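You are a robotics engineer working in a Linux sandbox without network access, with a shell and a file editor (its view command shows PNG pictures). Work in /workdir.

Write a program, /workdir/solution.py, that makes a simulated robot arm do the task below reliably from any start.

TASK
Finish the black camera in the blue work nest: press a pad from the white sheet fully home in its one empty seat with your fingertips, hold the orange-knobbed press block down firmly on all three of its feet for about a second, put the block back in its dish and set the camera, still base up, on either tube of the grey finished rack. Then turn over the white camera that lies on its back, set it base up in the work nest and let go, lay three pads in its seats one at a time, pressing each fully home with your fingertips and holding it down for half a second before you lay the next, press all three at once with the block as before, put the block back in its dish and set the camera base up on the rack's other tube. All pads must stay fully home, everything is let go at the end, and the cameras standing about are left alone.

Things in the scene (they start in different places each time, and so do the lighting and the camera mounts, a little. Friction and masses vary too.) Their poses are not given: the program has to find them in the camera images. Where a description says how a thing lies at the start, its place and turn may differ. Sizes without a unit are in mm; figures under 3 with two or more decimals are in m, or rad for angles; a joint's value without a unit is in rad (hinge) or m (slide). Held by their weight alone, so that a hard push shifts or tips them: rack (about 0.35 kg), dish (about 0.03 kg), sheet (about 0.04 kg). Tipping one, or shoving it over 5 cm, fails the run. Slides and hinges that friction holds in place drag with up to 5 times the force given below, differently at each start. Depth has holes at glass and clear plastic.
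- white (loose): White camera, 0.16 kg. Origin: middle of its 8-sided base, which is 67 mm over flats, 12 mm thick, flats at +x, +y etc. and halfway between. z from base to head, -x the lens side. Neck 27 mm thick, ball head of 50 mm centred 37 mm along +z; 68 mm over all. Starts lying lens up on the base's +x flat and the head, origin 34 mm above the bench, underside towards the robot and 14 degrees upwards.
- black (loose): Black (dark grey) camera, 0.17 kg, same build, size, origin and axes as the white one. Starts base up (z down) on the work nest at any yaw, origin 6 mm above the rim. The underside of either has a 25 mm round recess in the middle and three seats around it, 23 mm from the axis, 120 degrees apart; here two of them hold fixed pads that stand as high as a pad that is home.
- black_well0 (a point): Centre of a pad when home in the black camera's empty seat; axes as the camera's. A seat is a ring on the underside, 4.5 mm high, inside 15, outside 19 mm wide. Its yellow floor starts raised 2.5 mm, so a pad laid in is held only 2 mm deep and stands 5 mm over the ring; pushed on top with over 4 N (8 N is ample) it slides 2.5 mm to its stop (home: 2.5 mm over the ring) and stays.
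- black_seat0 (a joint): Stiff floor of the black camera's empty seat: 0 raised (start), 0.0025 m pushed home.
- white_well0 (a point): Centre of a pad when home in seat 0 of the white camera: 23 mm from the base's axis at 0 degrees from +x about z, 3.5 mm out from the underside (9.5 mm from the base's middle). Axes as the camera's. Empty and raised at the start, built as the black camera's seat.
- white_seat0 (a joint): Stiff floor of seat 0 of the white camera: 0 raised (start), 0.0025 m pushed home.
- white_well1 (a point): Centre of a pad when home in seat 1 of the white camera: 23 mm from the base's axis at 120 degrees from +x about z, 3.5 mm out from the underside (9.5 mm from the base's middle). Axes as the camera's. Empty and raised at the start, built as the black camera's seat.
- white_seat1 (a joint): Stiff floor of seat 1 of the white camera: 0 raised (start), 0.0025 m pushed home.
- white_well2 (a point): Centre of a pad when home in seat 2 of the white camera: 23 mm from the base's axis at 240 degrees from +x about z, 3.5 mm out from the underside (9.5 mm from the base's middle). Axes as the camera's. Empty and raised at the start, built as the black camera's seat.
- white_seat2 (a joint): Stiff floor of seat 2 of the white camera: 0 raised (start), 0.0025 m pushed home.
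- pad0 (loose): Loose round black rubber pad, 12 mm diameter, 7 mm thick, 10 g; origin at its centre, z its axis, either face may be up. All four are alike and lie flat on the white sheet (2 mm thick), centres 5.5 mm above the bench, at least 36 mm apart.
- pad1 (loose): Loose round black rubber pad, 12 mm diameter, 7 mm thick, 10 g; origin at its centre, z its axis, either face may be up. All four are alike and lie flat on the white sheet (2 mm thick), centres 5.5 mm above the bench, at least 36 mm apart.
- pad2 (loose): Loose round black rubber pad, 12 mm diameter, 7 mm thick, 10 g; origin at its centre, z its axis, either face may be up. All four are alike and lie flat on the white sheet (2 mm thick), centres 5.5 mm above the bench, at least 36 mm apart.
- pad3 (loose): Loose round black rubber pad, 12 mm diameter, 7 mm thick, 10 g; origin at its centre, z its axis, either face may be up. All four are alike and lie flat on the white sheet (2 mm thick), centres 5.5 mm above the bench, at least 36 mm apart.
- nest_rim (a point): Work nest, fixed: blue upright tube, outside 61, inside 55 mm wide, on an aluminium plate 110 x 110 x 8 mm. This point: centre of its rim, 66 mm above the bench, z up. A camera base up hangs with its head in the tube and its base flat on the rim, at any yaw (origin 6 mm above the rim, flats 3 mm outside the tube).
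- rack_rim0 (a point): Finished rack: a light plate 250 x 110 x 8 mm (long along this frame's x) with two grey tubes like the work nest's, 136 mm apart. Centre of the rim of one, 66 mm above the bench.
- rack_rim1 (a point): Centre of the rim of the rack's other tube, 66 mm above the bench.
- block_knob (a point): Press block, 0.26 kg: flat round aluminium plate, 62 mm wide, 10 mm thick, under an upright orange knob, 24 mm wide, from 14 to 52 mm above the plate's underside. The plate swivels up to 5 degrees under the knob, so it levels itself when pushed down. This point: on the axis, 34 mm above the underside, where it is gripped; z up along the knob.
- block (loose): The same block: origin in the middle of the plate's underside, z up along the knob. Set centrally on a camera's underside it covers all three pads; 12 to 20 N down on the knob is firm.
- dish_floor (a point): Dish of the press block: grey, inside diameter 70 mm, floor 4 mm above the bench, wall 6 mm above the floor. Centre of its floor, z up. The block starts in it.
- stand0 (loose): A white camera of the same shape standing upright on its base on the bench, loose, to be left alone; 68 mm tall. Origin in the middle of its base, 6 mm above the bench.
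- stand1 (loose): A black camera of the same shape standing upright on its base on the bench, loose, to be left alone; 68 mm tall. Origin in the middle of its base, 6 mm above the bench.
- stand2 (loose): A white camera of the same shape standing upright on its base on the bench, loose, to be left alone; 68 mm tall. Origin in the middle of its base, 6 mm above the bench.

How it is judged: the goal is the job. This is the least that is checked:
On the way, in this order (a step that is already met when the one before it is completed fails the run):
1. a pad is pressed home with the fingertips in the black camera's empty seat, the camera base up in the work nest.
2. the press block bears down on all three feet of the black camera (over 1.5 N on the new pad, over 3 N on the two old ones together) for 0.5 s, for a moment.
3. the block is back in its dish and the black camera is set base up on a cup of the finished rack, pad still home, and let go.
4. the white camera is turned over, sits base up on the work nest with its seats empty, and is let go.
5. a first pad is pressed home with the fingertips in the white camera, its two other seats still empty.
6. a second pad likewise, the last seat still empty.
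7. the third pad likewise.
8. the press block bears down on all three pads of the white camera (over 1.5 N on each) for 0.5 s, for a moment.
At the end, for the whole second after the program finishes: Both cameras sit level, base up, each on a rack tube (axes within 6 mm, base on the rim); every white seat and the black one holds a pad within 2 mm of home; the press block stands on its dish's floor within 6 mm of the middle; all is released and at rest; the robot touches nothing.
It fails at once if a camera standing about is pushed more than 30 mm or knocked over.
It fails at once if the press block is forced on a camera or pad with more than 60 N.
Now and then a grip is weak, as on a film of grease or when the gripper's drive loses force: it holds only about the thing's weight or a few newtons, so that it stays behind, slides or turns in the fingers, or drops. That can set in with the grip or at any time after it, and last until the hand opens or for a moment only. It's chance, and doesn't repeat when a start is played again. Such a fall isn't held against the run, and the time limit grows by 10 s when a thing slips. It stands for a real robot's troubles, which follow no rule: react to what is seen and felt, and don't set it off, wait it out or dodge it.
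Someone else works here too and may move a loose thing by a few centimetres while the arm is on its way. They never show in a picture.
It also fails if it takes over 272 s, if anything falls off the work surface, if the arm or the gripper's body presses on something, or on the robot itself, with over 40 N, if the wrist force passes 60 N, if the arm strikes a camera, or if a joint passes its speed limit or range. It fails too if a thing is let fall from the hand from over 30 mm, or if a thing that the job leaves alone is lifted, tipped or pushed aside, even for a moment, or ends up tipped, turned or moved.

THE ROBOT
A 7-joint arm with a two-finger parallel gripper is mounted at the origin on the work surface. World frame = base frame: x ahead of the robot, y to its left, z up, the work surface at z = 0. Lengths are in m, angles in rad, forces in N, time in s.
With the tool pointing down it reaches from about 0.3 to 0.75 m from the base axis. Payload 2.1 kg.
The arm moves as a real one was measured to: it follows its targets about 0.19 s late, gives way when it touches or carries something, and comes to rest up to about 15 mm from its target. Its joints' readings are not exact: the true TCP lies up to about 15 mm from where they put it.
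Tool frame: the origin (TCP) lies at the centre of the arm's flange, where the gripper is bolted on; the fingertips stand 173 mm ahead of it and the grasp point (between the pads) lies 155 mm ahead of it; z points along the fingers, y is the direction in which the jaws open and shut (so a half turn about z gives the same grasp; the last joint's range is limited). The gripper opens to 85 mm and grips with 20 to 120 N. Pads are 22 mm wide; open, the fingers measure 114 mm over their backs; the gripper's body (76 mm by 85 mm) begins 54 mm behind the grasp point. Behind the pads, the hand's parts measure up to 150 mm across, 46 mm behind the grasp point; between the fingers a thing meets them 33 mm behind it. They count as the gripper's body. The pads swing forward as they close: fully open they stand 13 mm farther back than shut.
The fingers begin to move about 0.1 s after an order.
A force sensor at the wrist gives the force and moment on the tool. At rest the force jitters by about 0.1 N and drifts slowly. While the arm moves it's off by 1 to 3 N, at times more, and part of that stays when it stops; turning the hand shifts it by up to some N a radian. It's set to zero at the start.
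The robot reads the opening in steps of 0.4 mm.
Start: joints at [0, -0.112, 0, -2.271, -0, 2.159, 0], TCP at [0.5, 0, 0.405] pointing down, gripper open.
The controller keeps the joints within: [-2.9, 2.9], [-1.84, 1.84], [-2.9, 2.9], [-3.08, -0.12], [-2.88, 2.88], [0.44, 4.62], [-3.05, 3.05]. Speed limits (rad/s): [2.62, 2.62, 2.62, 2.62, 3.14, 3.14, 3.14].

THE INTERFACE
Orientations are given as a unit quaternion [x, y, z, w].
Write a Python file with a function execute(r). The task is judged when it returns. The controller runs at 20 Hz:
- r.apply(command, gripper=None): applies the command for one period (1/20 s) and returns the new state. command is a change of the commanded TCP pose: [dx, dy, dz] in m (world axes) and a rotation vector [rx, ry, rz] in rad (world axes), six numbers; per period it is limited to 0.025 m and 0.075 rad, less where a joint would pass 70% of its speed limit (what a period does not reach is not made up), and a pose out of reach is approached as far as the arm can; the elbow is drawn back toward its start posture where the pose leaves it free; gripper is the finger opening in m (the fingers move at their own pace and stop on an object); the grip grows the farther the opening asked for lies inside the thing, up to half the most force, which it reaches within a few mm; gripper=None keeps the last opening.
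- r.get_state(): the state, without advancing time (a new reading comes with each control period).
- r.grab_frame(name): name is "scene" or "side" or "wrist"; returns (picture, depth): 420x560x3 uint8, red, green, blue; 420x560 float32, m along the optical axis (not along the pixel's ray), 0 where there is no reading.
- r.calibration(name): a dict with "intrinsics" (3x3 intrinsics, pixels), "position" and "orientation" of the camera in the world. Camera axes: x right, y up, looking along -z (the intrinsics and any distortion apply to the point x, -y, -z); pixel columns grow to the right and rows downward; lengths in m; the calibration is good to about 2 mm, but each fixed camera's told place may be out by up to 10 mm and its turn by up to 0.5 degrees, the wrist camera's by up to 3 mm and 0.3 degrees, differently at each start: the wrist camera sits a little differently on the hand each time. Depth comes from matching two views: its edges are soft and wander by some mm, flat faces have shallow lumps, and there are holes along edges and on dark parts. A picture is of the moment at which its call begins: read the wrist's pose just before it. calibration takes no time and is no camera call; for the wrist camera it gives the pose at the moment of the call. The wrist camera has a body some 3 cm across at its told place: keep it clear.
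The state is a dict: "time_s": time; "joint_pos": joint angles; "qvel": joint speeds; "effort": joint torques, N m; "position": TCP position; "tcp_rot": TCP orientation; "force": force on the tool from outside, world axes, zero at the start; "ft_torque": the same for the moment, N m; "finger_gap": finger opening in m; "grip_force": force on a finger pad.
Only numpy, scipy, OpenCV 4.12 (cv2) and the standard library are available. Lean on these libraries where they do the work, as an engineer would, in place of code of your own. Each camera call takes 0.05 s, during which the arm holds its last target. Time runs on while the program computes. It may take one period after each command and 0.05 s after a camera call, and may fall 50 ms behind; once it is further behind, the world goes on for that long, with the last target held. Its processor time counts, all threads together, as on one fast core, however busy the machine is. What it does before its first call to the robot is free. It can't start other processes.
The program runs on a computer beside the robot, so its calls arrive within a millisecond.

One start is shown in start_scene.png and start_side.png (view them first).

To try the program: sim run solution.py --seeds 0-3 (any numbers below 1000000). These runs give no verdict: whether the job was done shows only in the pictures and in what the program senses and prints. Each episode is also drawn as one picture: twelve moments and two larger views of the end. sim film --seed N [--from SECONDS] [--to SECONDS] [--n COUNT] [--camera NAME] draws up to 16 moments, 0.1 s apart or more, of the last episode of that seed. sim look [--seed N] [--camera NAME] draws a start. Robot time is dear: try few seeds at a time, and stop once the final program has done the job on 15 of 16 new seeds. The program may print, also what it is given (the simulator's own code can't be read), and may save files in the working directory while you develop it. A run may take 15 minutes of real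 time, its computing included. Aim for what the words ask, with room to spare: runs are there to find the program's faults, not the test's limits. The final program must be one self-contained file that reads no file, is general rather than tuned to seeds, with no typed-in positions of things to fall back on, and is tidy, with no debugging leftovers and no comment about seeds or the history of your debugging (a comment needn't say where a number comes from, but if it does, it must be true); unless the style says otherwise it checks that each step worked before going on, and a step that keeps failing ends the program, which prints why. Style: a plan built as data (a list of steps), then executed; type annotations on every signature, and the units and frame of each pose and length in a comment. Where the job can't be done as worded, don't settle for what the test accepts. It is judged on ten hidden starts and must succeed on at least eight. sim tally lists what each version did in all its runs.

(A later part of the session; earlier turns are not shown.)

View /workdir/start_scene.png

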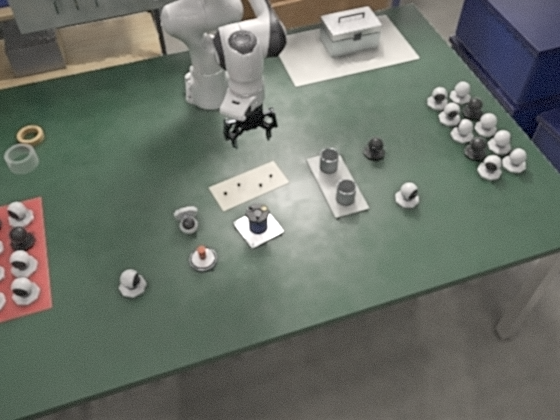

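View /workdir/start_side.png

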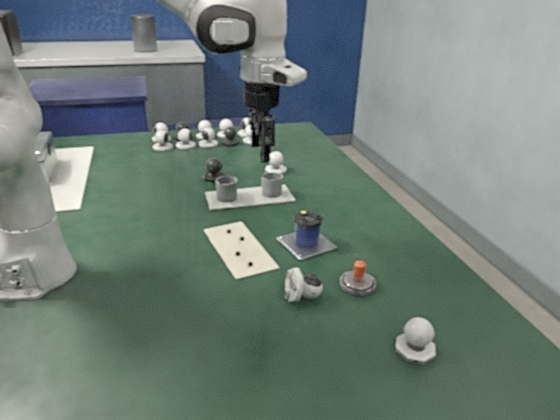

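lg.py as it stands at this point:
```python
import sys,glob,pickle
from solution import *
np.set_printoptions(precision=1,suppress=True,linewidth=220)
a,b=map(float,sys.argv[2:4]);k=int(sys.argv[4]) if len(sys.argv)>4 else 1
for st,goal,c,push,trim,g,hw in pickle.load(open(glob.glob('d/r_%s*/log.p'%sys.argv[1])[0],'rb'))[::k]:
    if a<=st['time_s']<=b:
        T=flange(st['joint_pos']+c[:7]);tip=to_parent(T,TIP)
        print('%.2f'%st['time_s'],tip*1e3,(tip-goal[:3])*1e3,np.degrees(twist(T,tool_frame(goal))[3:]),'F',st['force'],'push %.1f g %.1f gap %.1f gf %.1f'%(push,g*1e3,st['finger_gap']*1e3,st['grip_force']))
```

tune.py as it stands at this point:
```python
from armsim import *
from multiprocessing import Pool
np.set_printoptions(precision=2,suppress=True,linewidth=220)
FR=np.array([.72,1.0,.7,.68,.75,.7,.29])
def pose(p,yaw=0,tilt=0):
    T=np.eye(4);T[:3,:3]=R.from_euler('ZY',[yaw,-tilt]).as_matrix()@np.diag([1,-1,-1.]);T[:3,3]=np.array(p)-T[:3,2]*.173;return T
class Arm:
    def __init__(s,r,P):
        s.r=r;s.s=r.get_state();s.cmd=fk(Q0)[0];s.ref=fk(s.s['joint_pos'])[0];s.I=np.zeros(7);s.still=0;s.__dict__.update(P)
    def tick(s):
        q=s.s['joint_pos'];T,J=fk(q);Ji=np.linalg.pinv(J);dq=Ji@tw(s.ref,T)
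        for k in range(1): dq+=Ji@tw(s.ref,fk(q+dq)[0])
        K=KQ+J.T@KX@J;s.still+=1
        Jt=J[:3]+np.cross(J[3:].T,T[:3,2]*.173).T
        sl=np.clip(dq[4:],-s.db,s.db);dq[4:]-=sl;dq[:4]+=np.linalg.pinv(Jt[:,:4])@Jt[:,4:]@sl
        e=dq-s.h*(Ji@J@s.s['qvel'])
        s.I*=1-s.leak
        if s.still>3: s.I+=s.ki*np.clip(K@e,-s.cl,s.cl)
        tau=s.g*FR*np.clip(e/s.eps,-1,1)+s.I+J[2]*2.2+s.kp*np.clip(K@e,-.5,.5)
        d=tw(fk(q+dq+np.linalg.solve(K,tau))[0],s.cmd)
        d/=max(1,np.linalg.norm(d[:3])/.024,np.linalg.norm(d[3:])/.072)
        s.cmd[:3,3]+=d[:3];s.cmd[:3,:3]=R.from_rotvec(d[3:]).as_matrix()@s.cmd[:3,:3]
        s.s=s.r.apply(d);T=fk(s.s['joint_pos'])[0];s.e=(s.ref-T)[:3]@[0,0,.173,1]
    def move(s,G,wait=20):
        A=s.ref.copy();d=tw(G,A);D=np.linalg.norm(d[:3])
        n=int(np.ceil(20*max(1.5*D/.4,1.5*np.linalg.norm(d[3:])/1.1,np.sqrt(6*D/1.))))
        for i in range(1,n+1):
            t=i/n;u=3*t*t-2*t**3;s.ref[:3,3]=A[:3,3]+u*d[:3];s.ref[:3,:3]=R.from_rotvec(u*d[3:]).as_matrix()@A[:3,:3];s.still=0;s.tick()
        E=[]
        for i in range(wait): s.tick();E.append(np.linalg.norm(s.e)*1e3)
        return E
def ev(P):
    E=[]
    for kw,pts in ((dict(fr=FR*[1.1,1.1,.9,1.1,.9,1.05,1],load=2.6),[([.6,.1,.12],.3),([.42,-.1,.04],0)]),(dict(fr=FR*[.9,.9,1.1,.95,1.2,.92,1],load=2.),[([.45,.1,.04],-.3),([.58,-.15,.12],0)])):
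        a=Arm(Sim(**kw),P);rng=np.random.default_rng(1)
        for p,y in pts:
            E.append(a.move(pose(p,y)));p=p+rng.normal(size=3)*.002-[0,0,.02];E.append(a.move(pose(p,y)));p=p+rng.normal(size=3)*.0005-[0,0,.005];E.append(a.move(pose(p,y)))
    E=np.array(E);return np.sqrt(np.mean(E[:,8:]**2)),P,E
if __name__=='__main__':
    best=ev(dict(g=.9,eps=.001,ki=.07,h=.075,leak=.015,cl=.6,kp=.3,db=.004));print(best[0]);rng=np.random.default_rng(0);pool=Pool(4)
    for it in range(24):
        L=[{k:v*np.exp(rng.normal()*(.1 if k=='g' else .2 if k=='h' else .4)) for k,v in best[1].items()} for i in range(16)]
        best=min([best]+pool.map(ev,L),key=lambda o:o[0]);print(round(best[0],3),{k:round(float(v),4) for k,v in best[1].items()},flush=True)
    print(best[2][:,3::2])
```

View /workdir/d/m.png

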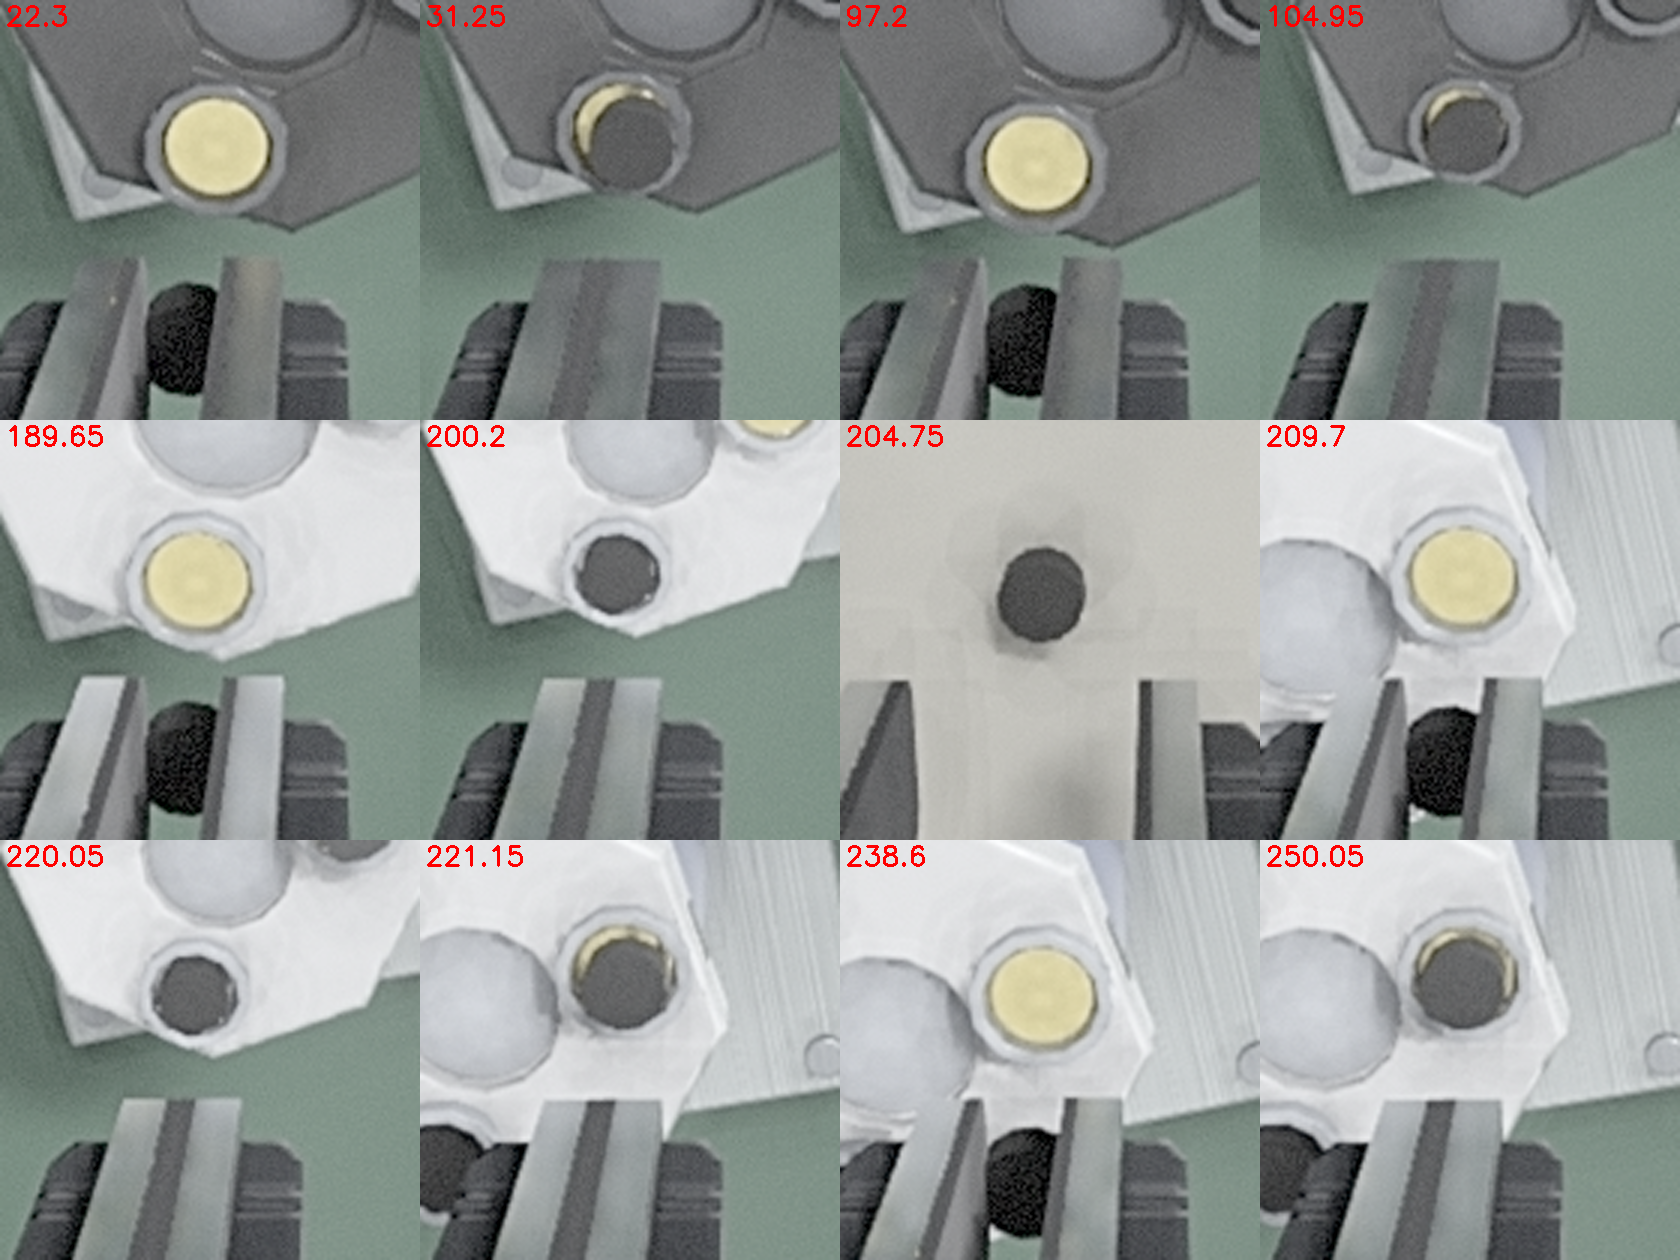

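```bash
cd /workdir; cat > slips.py <<'E'
import sys,glob,pickle,numpy as np
for f in glob.glob('d/r_%s*/log.p'%sys.argv[1]):
    L=pickle.load(open(f,'rb'));seg=[];print(f)
    for l in L+[(0,)*7]:
        if l[6]: seg.append(l)
        elif seg:
            g=np.array([s[0]['grip_force'] for s in seg]);gap=np.array([s[0]['finger_gap'] for s in seg])*1e3
            low=[round(s[0]['time_s'],2) for s in seg if s[0]['grip_force']<(8 if seg[0][6]<1 else 35)]
            if low or len(sys.argv)>2: print('  w',seg[0][6],'t %.1f-%.1f gf %.1f..%.1f gap %.1f..%.1f'%(seg[0][0]['time_s'],seg[-1][0]['time_s'],g.min(),g.max(),gap.min(),gap.max()),low[:1],low[-1:])
            seg=[]
E
python3 slips.py 137 a; python3 lg.py 137 110.9 113.4 2 | cut -c1-140
python3 - <<'E'
s=open('tune.py').read()
s=s.replace("tau=s.g*FR*np.clip(e/s.eps,-1,1)","tau=np.array([s.gy,s.g,s.gy,s.g,s.gw,s.gw,s.gw])*FR*np.clip(e/np.array([s.ey,s.eps,s.ey,s.eps,s.ew,s.ew,s.ew]),-1,1)")
s=s.replace("e=dq-s.h*","e=dq-np.array([s.hy,s.h,s.hy,s.h,s.h,s.h,s.h])*")
s=s.replace("g=.9,eps=.001,ki=.07,h=.075,leak=.015,cl=.6,kp=.3,db=.004","g=1.05,gy=.85,gw=1.,eps=.0008,ey=.001,ew=.001,ki=.08,h=.1,hy=.1,leak=.01,cl=.4,kp=.3,db=.008")
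s=s.replace(".1 if k=='g' else .2 if k=='h' else .4","0 if k=='db' else .07 if k[0]=='g' else .15 if k[0]=='h' else .3")
s=s.replace("load=2.6)","load=2.6,tf=.05,visc=0)").replace("[.9,.9,1.1,.95,1.2,.92,1],load=2.)","[.85,.9,.9,.95,1.2,.92,1],load=2.,tf=.05,delay=.07,visc=0)").replace("[([.45,.1,.04],-.3),([.58,-.15,.12],0)]","[([.43,-.15,.04],-.3),([.51,.09,.12],0),([.68,-.1,.12],0)]")
s=s.replace("    best=ev(","    print(ev(dict(g=1.1,gy=1.1,gw=1.1,eps=.0008,ey=.0008,ew=.0008,ki=.08,h=.1,hy=.1,leak=.01,cl=.4,kp=.3,db=.008))[2][:,3::2]);best=ev(")
open('tune.py','w').write(s)
E
OMP_NUM_THREADS=1 python3 tune.py | uniq
```

```text
d/r_1370464/log.p
  w 0.1 t 19.7-24.6 gf 15.0..15.1 gap 9.2..9.2 [] []
  w 0.1 t 33.3-36.4 gf 14.9..14.9 gap 9.2..9.2 [] []
  w 0.1 t 43.9-49.6 gf 15.1..15.2 gap 9.2..9.2 [] []
  w 0.1 t 58.5-61.5 gf 14.7..14.9 gap 9.2..9.2 [] []
  w 0.1 t 69.5-75.0 gf 15.5..15.7 gap 9.2..9.2 [] []
  w 0.1 t 84.0-87.0 gf 14.4..14.7 gap 9.2..9.2 [] []
  w 0.1 t 94.6-99.2 gf 15.3..15.4 gap 9.2..9.2 [] []
  w 2.55 t 111.0-137.2 gf 19.9..63.1 gap 22.4..23.4 [112.0] [112.05]
  w 1.6 t 143.9-153.2 gf 23.4..67.7 gap 65.0..66.4 [145.05] [145.05]
  w 1.6 t 165.7-175.3 gf 69.2..70.0 gap 65.3..65.3 [] []
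  w 0.1 t 186.9-194.2 gf 14.7..14.8 gap 9.2..9.2 [] []
  w 0.1 t 206.8-214.5 gf 14.9..15.1 gap 9.2..9.2 [] []
  w 0.1 t 224.2-227.5 gf 15.4..15.6 gap 9.2..9.2 [] []
  w 0.1 t 235.7-243.2 gf 15.3..15.4 gap 9.2..9.2 [] []
  w 0.1 t 253.3-256.6 gf 15.1..15.4 gap 9.2..9.2 [] []
  w 0.1 t 265.1-273.0 gf 15.4..15.6 gap 9.2..9.2 [] []
  w 0.1 t 282.0-285.3 gf 15.3..15.6 gap 9.2..9.2 [] []
110.95 [ 630.7 -129.    20.9] [ 0.2 -0.2  0.2] [-0.3  0.2  0.7] F [-0.4 -0.1 -0.5] push 0.0 g 14.0 gap 22.7 gf 58.9
111.05 [ 630.7 -129.    21. ] [ 0.   0.  -4.4] [-0.3  0.2  0.7] F [-0.   0.1 -0.5] push 0.0 g 14.0 gap 22.7 gf 58.9
111.15 [ 631.  -128.9   21.8] [  0.4   0.1 -15.4] [-0.3  0.2  0.7] F [-0.4 -0.  -2.8] push 0.0 g 14.0 gap 22.7 gf 58.8
111.25 [ 631.9 -129.2   25.6] [  1.2  -0.2 -28.2] [-0.3 -0.   0.7] F [-0.2  0.4 -3.5] push 0.0 g 14.0 gap 22.7 gf 58.8
111.35 [ 632.2 -129.4   35.2] [  1.5  -0.4 -37.8] [-0.4 -0.   0.7] F [-0.7 -0.  -3.4] push 0.0 g 14.0 gap 22.7 gf 58.8
111.45 [ 632.3 -129.1   51.1] [  1.6  -0.  -41. ] [-0.2  0.   0.6] F [-1.1 -0.1 -4. ] push 0.0 g 14.0 gap 22.7 gf 58.8
111.55 [ 632.2 -129.    71.5] [  1.5   0.  -37.3] [-0.1 -0.1  0.5] F [-0.2 -0.1 -2.2] push 0.0 g 14.0 gap 22.7 gf 58.8
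111.65 [ 631.6 -129.2   93.1] [  0.9  -0.2 -27.4] [-0.2 -0.1  0.4] F [-0.8 -1.1 -2.9] push 0.0 g 14.0 gap 22.7 gf 58.8
111.75 [ 631.9 -128.7  112.7] [  1.3   0.3 -12.3] [-0.1 -0.3  0.3] F [-0.5  0.6 -1.5] push 0.0 g 14.0 gap 22.7 gf 58.8
111.85 [ 632.1 -129.2  126.3] [ 1.5 -0.1  1.3] [-0.1 -0.5  0.3] F [-1.9  0.1 -0.8] push 0.0 g 14.0 gap 22.7 gf 58.7
111.95 [ 633.2 -129.5  130.1] [ 2.5 -0.5  5.1] [-0.2 -0.8  0.3] F [ 0.2 -0.3 -1.1] push 0.0 g 14.0 gap 22.7 gf 58.9
112.05 [ 632.5 -129.2  128.1] [ 4.  -4.1  3.1] [-0.2 -0.6 -0.3] F [-0.6 -0.1 -1.2] push 0.0 g 14.0 gap 23.4 gf 19.9
112.15 [ 630.6 -127.4  125.5] [  8.2 -13.    0.7] [-0.1 -0.4 -2.1] F [-0.5 -0.4 -2.7] push 0.0 g 14.0 gap 22.4 gf 60.6
112.25 [ 627.9 -122.2  123.5] [ 14.6 -24.1  -1. ] [ 0.1 -0.1 -4.4] F [ 0.2 -1.2 -2.3] push 0.0 g 14.0 gap 22.4 gf 60.7
112.35 [ 623.8 -112.6  122.2] [ 22.  -34.9  -2.1] [ 0.2  0.1 -6.2] F [ 0.5 -1.3 -2.2] push 0.0 g 14.0 gap 22.4 gf 60.7
112.45 [617.2 -97.1 121.2] [ 28.3 -42.6  -2.8] [ 0.2  0.1 -7.6] F [ 0.3 -1.4 -3. ] push 0.0 g 14.0 gap 22.4 gf 60.7
112.55 [607.4 -75.5 120.6] [ 32.4 -45.5  -3. ] [ 0.2  0.2 -8.4] F [ 0.8 -1.1 -2.8] push 0.0 g 14.0 gap 22.4 gf 60.7
112.65 [595.3 -50.  120.4] [ 34.  -44.5  -2.9] [ 0.3  0.3 -8.7] F [ 1.  -1.2 -2.5] push 0.0 g 14.0 gap 22.4 gf 60.7
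112.75 [581.4 -22.8 120.5] [ 33.1 -40.6  -2.4] [ 0.3  0.4 -8.5] F [ 0.9  0.3 -2.8] push 0.0 g 14.0 gap 22.4 gf 60.7
112.85 [566.7   3.3 120.7] [ 29.9 -34.8  -1.9] [ 0.3  0.4 -7.9] F [-0.1  0.4 -2.1] push 0.0 g 14.0 gap 22.4 gf 60.7
112.95 [552.3  27.3 120.9] [ 24.6 -27.1  -1.5] [ 0.4  0.4 -6.9] F [ 0.6  0.9 -2.6] push 0.0 g 14.0 gap 22.4 gf 60.7
113.05 [539.3  47.2 121.2] [ 17.7 -18.   -1.1] [ 0.4  0.4 -5.4] F [-0.2  0.2 -2.1] push 0.0 g 14.0 gap 22.4 gf 60.7
113.15 [528.9  61.9 121.4] [ 9.5 -7.2 -0.8] [ 0.3  0.4 -3.4] F [-0.6  1.8 -3.2] push 0.0 g 14.0 gap 22.4 gf 60.7
113.25 [521.9  70.4 121.8] [ 2.5  1.3 -0.3] [ 0.2  0.3 -1.8] F [ 0.2  2.1 -2.7] push 0.0 g 14.0 gap 22.4 gf 60.7
113.35 [519.6  71.1 122.3] [0.2 2.  0.1] [ 0.2  0.4 -1.2] F [ 0.6  0.6 -2.4] push 0.0 g 14.0 gap 22.4 gf 60.7
[[5.09 4.27 2.44 0.5  0.26 0.15 0.38 0.27 0.15]
 [1.22 2.1  0.85 0.63 0.55 0.45 0.41 0.4  0.29]
 [0.79 0.74 0.67 0.57 0.41 1.2  0.87 0.72 0.83]
 [1.45 0.61 1.49 0.55 0.89 0.82 1.46 0.56 1.24]
 [1.16 1.83 0.76 0.37 0.28 0.22 0.18 0.26 0.21]
 [0.94 0.72 0.59 0.31 0.25 0.52 0.24 0.61 0.22]
 [2.85 1.27 0.68 0.89 0.58 0.49 0.35 0.31 0.38]
 [0.88 1.71 0.59 0.7  0.71 0.42 0.37 0.33 0.24]
 [1.15 0.81 0.87 0.35 0.89 0.38 1.2  0.44 1.44]
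 [2.72 0.58 1.72 0.89 1.23 0.2  1.93 0.99 1.42]
 [1.49 1.86 1.8  0.75 1.54 0.44 1.8  1.05 1.24]
 [0.88 1.46 0.39 1.92 0.69 1.54 0.61 1.81 1.23]
 [3.64 2.1  1.67 1.48 1.33 1.14 0.88 0.73 0.6 ]
 [1.03 1.94 0.49 1.06 1.08 0.51 0.11 0.19 0.12]
 [0.79 0.62 0.27 0.43 0.4  0.42 0.4  0.26 0.29]]
0.6403219934961945
0.535 {'g': 1.0723, 'gy': 0.8437, 'gw': 0.9204, 'eps': 0.0004, 'ey': 0.0012, 'ew': 0.0009, 'ki': 0.0682, 'h': 0.0965, 'hy': 0.1313, 'leak': 0.0099, 'cl': 0.4105, 'kp': 0.192, 'db': 0.008}
0.513 {'g': 1.1687, 'gy': 0.7809, 'gw': 0.9892, 'eps': 0.0004, 'ey': 0.0009, 'ew': 0.0008, 'ki': 0.0518, 'h': 0.1068, 'hy': 0.1384, 'leak': 0.0083, 'cl': 0.2949, 'kp': 0.2102, 'db': 0.008}
0.51 {'g': 1.2327, 'gy': 0.6993, 'gw': 0.957, 'eps': 0.0004, 'ey': 0.0008, 'ew': 0.0008, 'ki': 0.0658, 'h': 0.112, 'hy': 0.1205, 'leak': 0.0088, 'cl': 0.2455, 'kp': 0.146, 'db': 0.008}
0.506 {'g': 1.2282, 'gy': 0.613, 'gw': 1.0577, 'eps': 0.0006, 'ey': 0.0011, 'ew': 0.0007, 'ki': 0.0708, 'h': 0.0972, 'hy': 0.152, 'leak': 0.0061, 'cl': 0.2104, 'kp': 0.2238, 'db': 0.008}
0.494 {'g': 1.1108, 'gy': 0.5847, 'gw': 1.0226, 'eps': 0.0008, 'ey': 0.001, 'ew': 0.0009, 'ki': 0.0564, 'h': 0.1104, 'hy': 0.1521, 'leak': 0.0055, 'cl': 0.2702, 'kp': 0.2841, 'db': 0.008}
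0.493 {'g': 1.1934, 'gy': 0.6156, 'gw': 0.9191, 'eps': 0.0009, 'ey': 0.0005, 'ew': 0.001, 'ki': 0.0599, 'h': 0.1075, 'hy': 0.1576, 'leak': 0.0068, 'cl': 0.2137, 'kp': 0.3164, 'db': 0.008}
[[5.27 4.35 2.26 0.37 0.3  0.42 0.34 0.43 0.49]
 [1.71 2.46 1.15 0.29 0.32 0.51 0.33 0.33 0.82]
 [0.48 1.13 0.8  0.48 0.41 0.66 0.16 0.16 0.72]
 [1.47 1.46 1.25 0.53 0.31 0.46 0.59 0.53 0.44]
 [1.03 1.73 1.06 0.36 0.3  0.33 0.32 0.31 0.32]
 [0.72 0.63 0.22 0.07 0.22 0.26 0.24 0.08 0.19]
 [3.28 2.43 1.04 0.72 0.62 0.5  0.2  0.06 0.14]
 [0.92 1.58 0.58 0.8  0.65 0.19 0.18 0.17 0.18]
 [0.41 0.84 0.19 0.55 0.45 0.22 0.26 0.27 0.58]
 [2.07 0.94 0.44 0.59 0.81 0.33 0.3  0.57 0.66]
 [0.52 1.7  0.44 0.7  0.49 0.2  0.19 0.26 0.29]
 [0.41 0.54 0.31 0.76 0.45 0.94 0.38 0.77 0.2 ]
 [1.69 1.25 0.78 0.47 0.8  0.85 0.81 0.77 0.76]
 [1.24 1.61 0.55 1.06 0.94 0.29 0.34 0.41 0.32]
 [0.62 0.76 0.45 0.28 0.27 0.34 0.34 0.28 0.34]]
```

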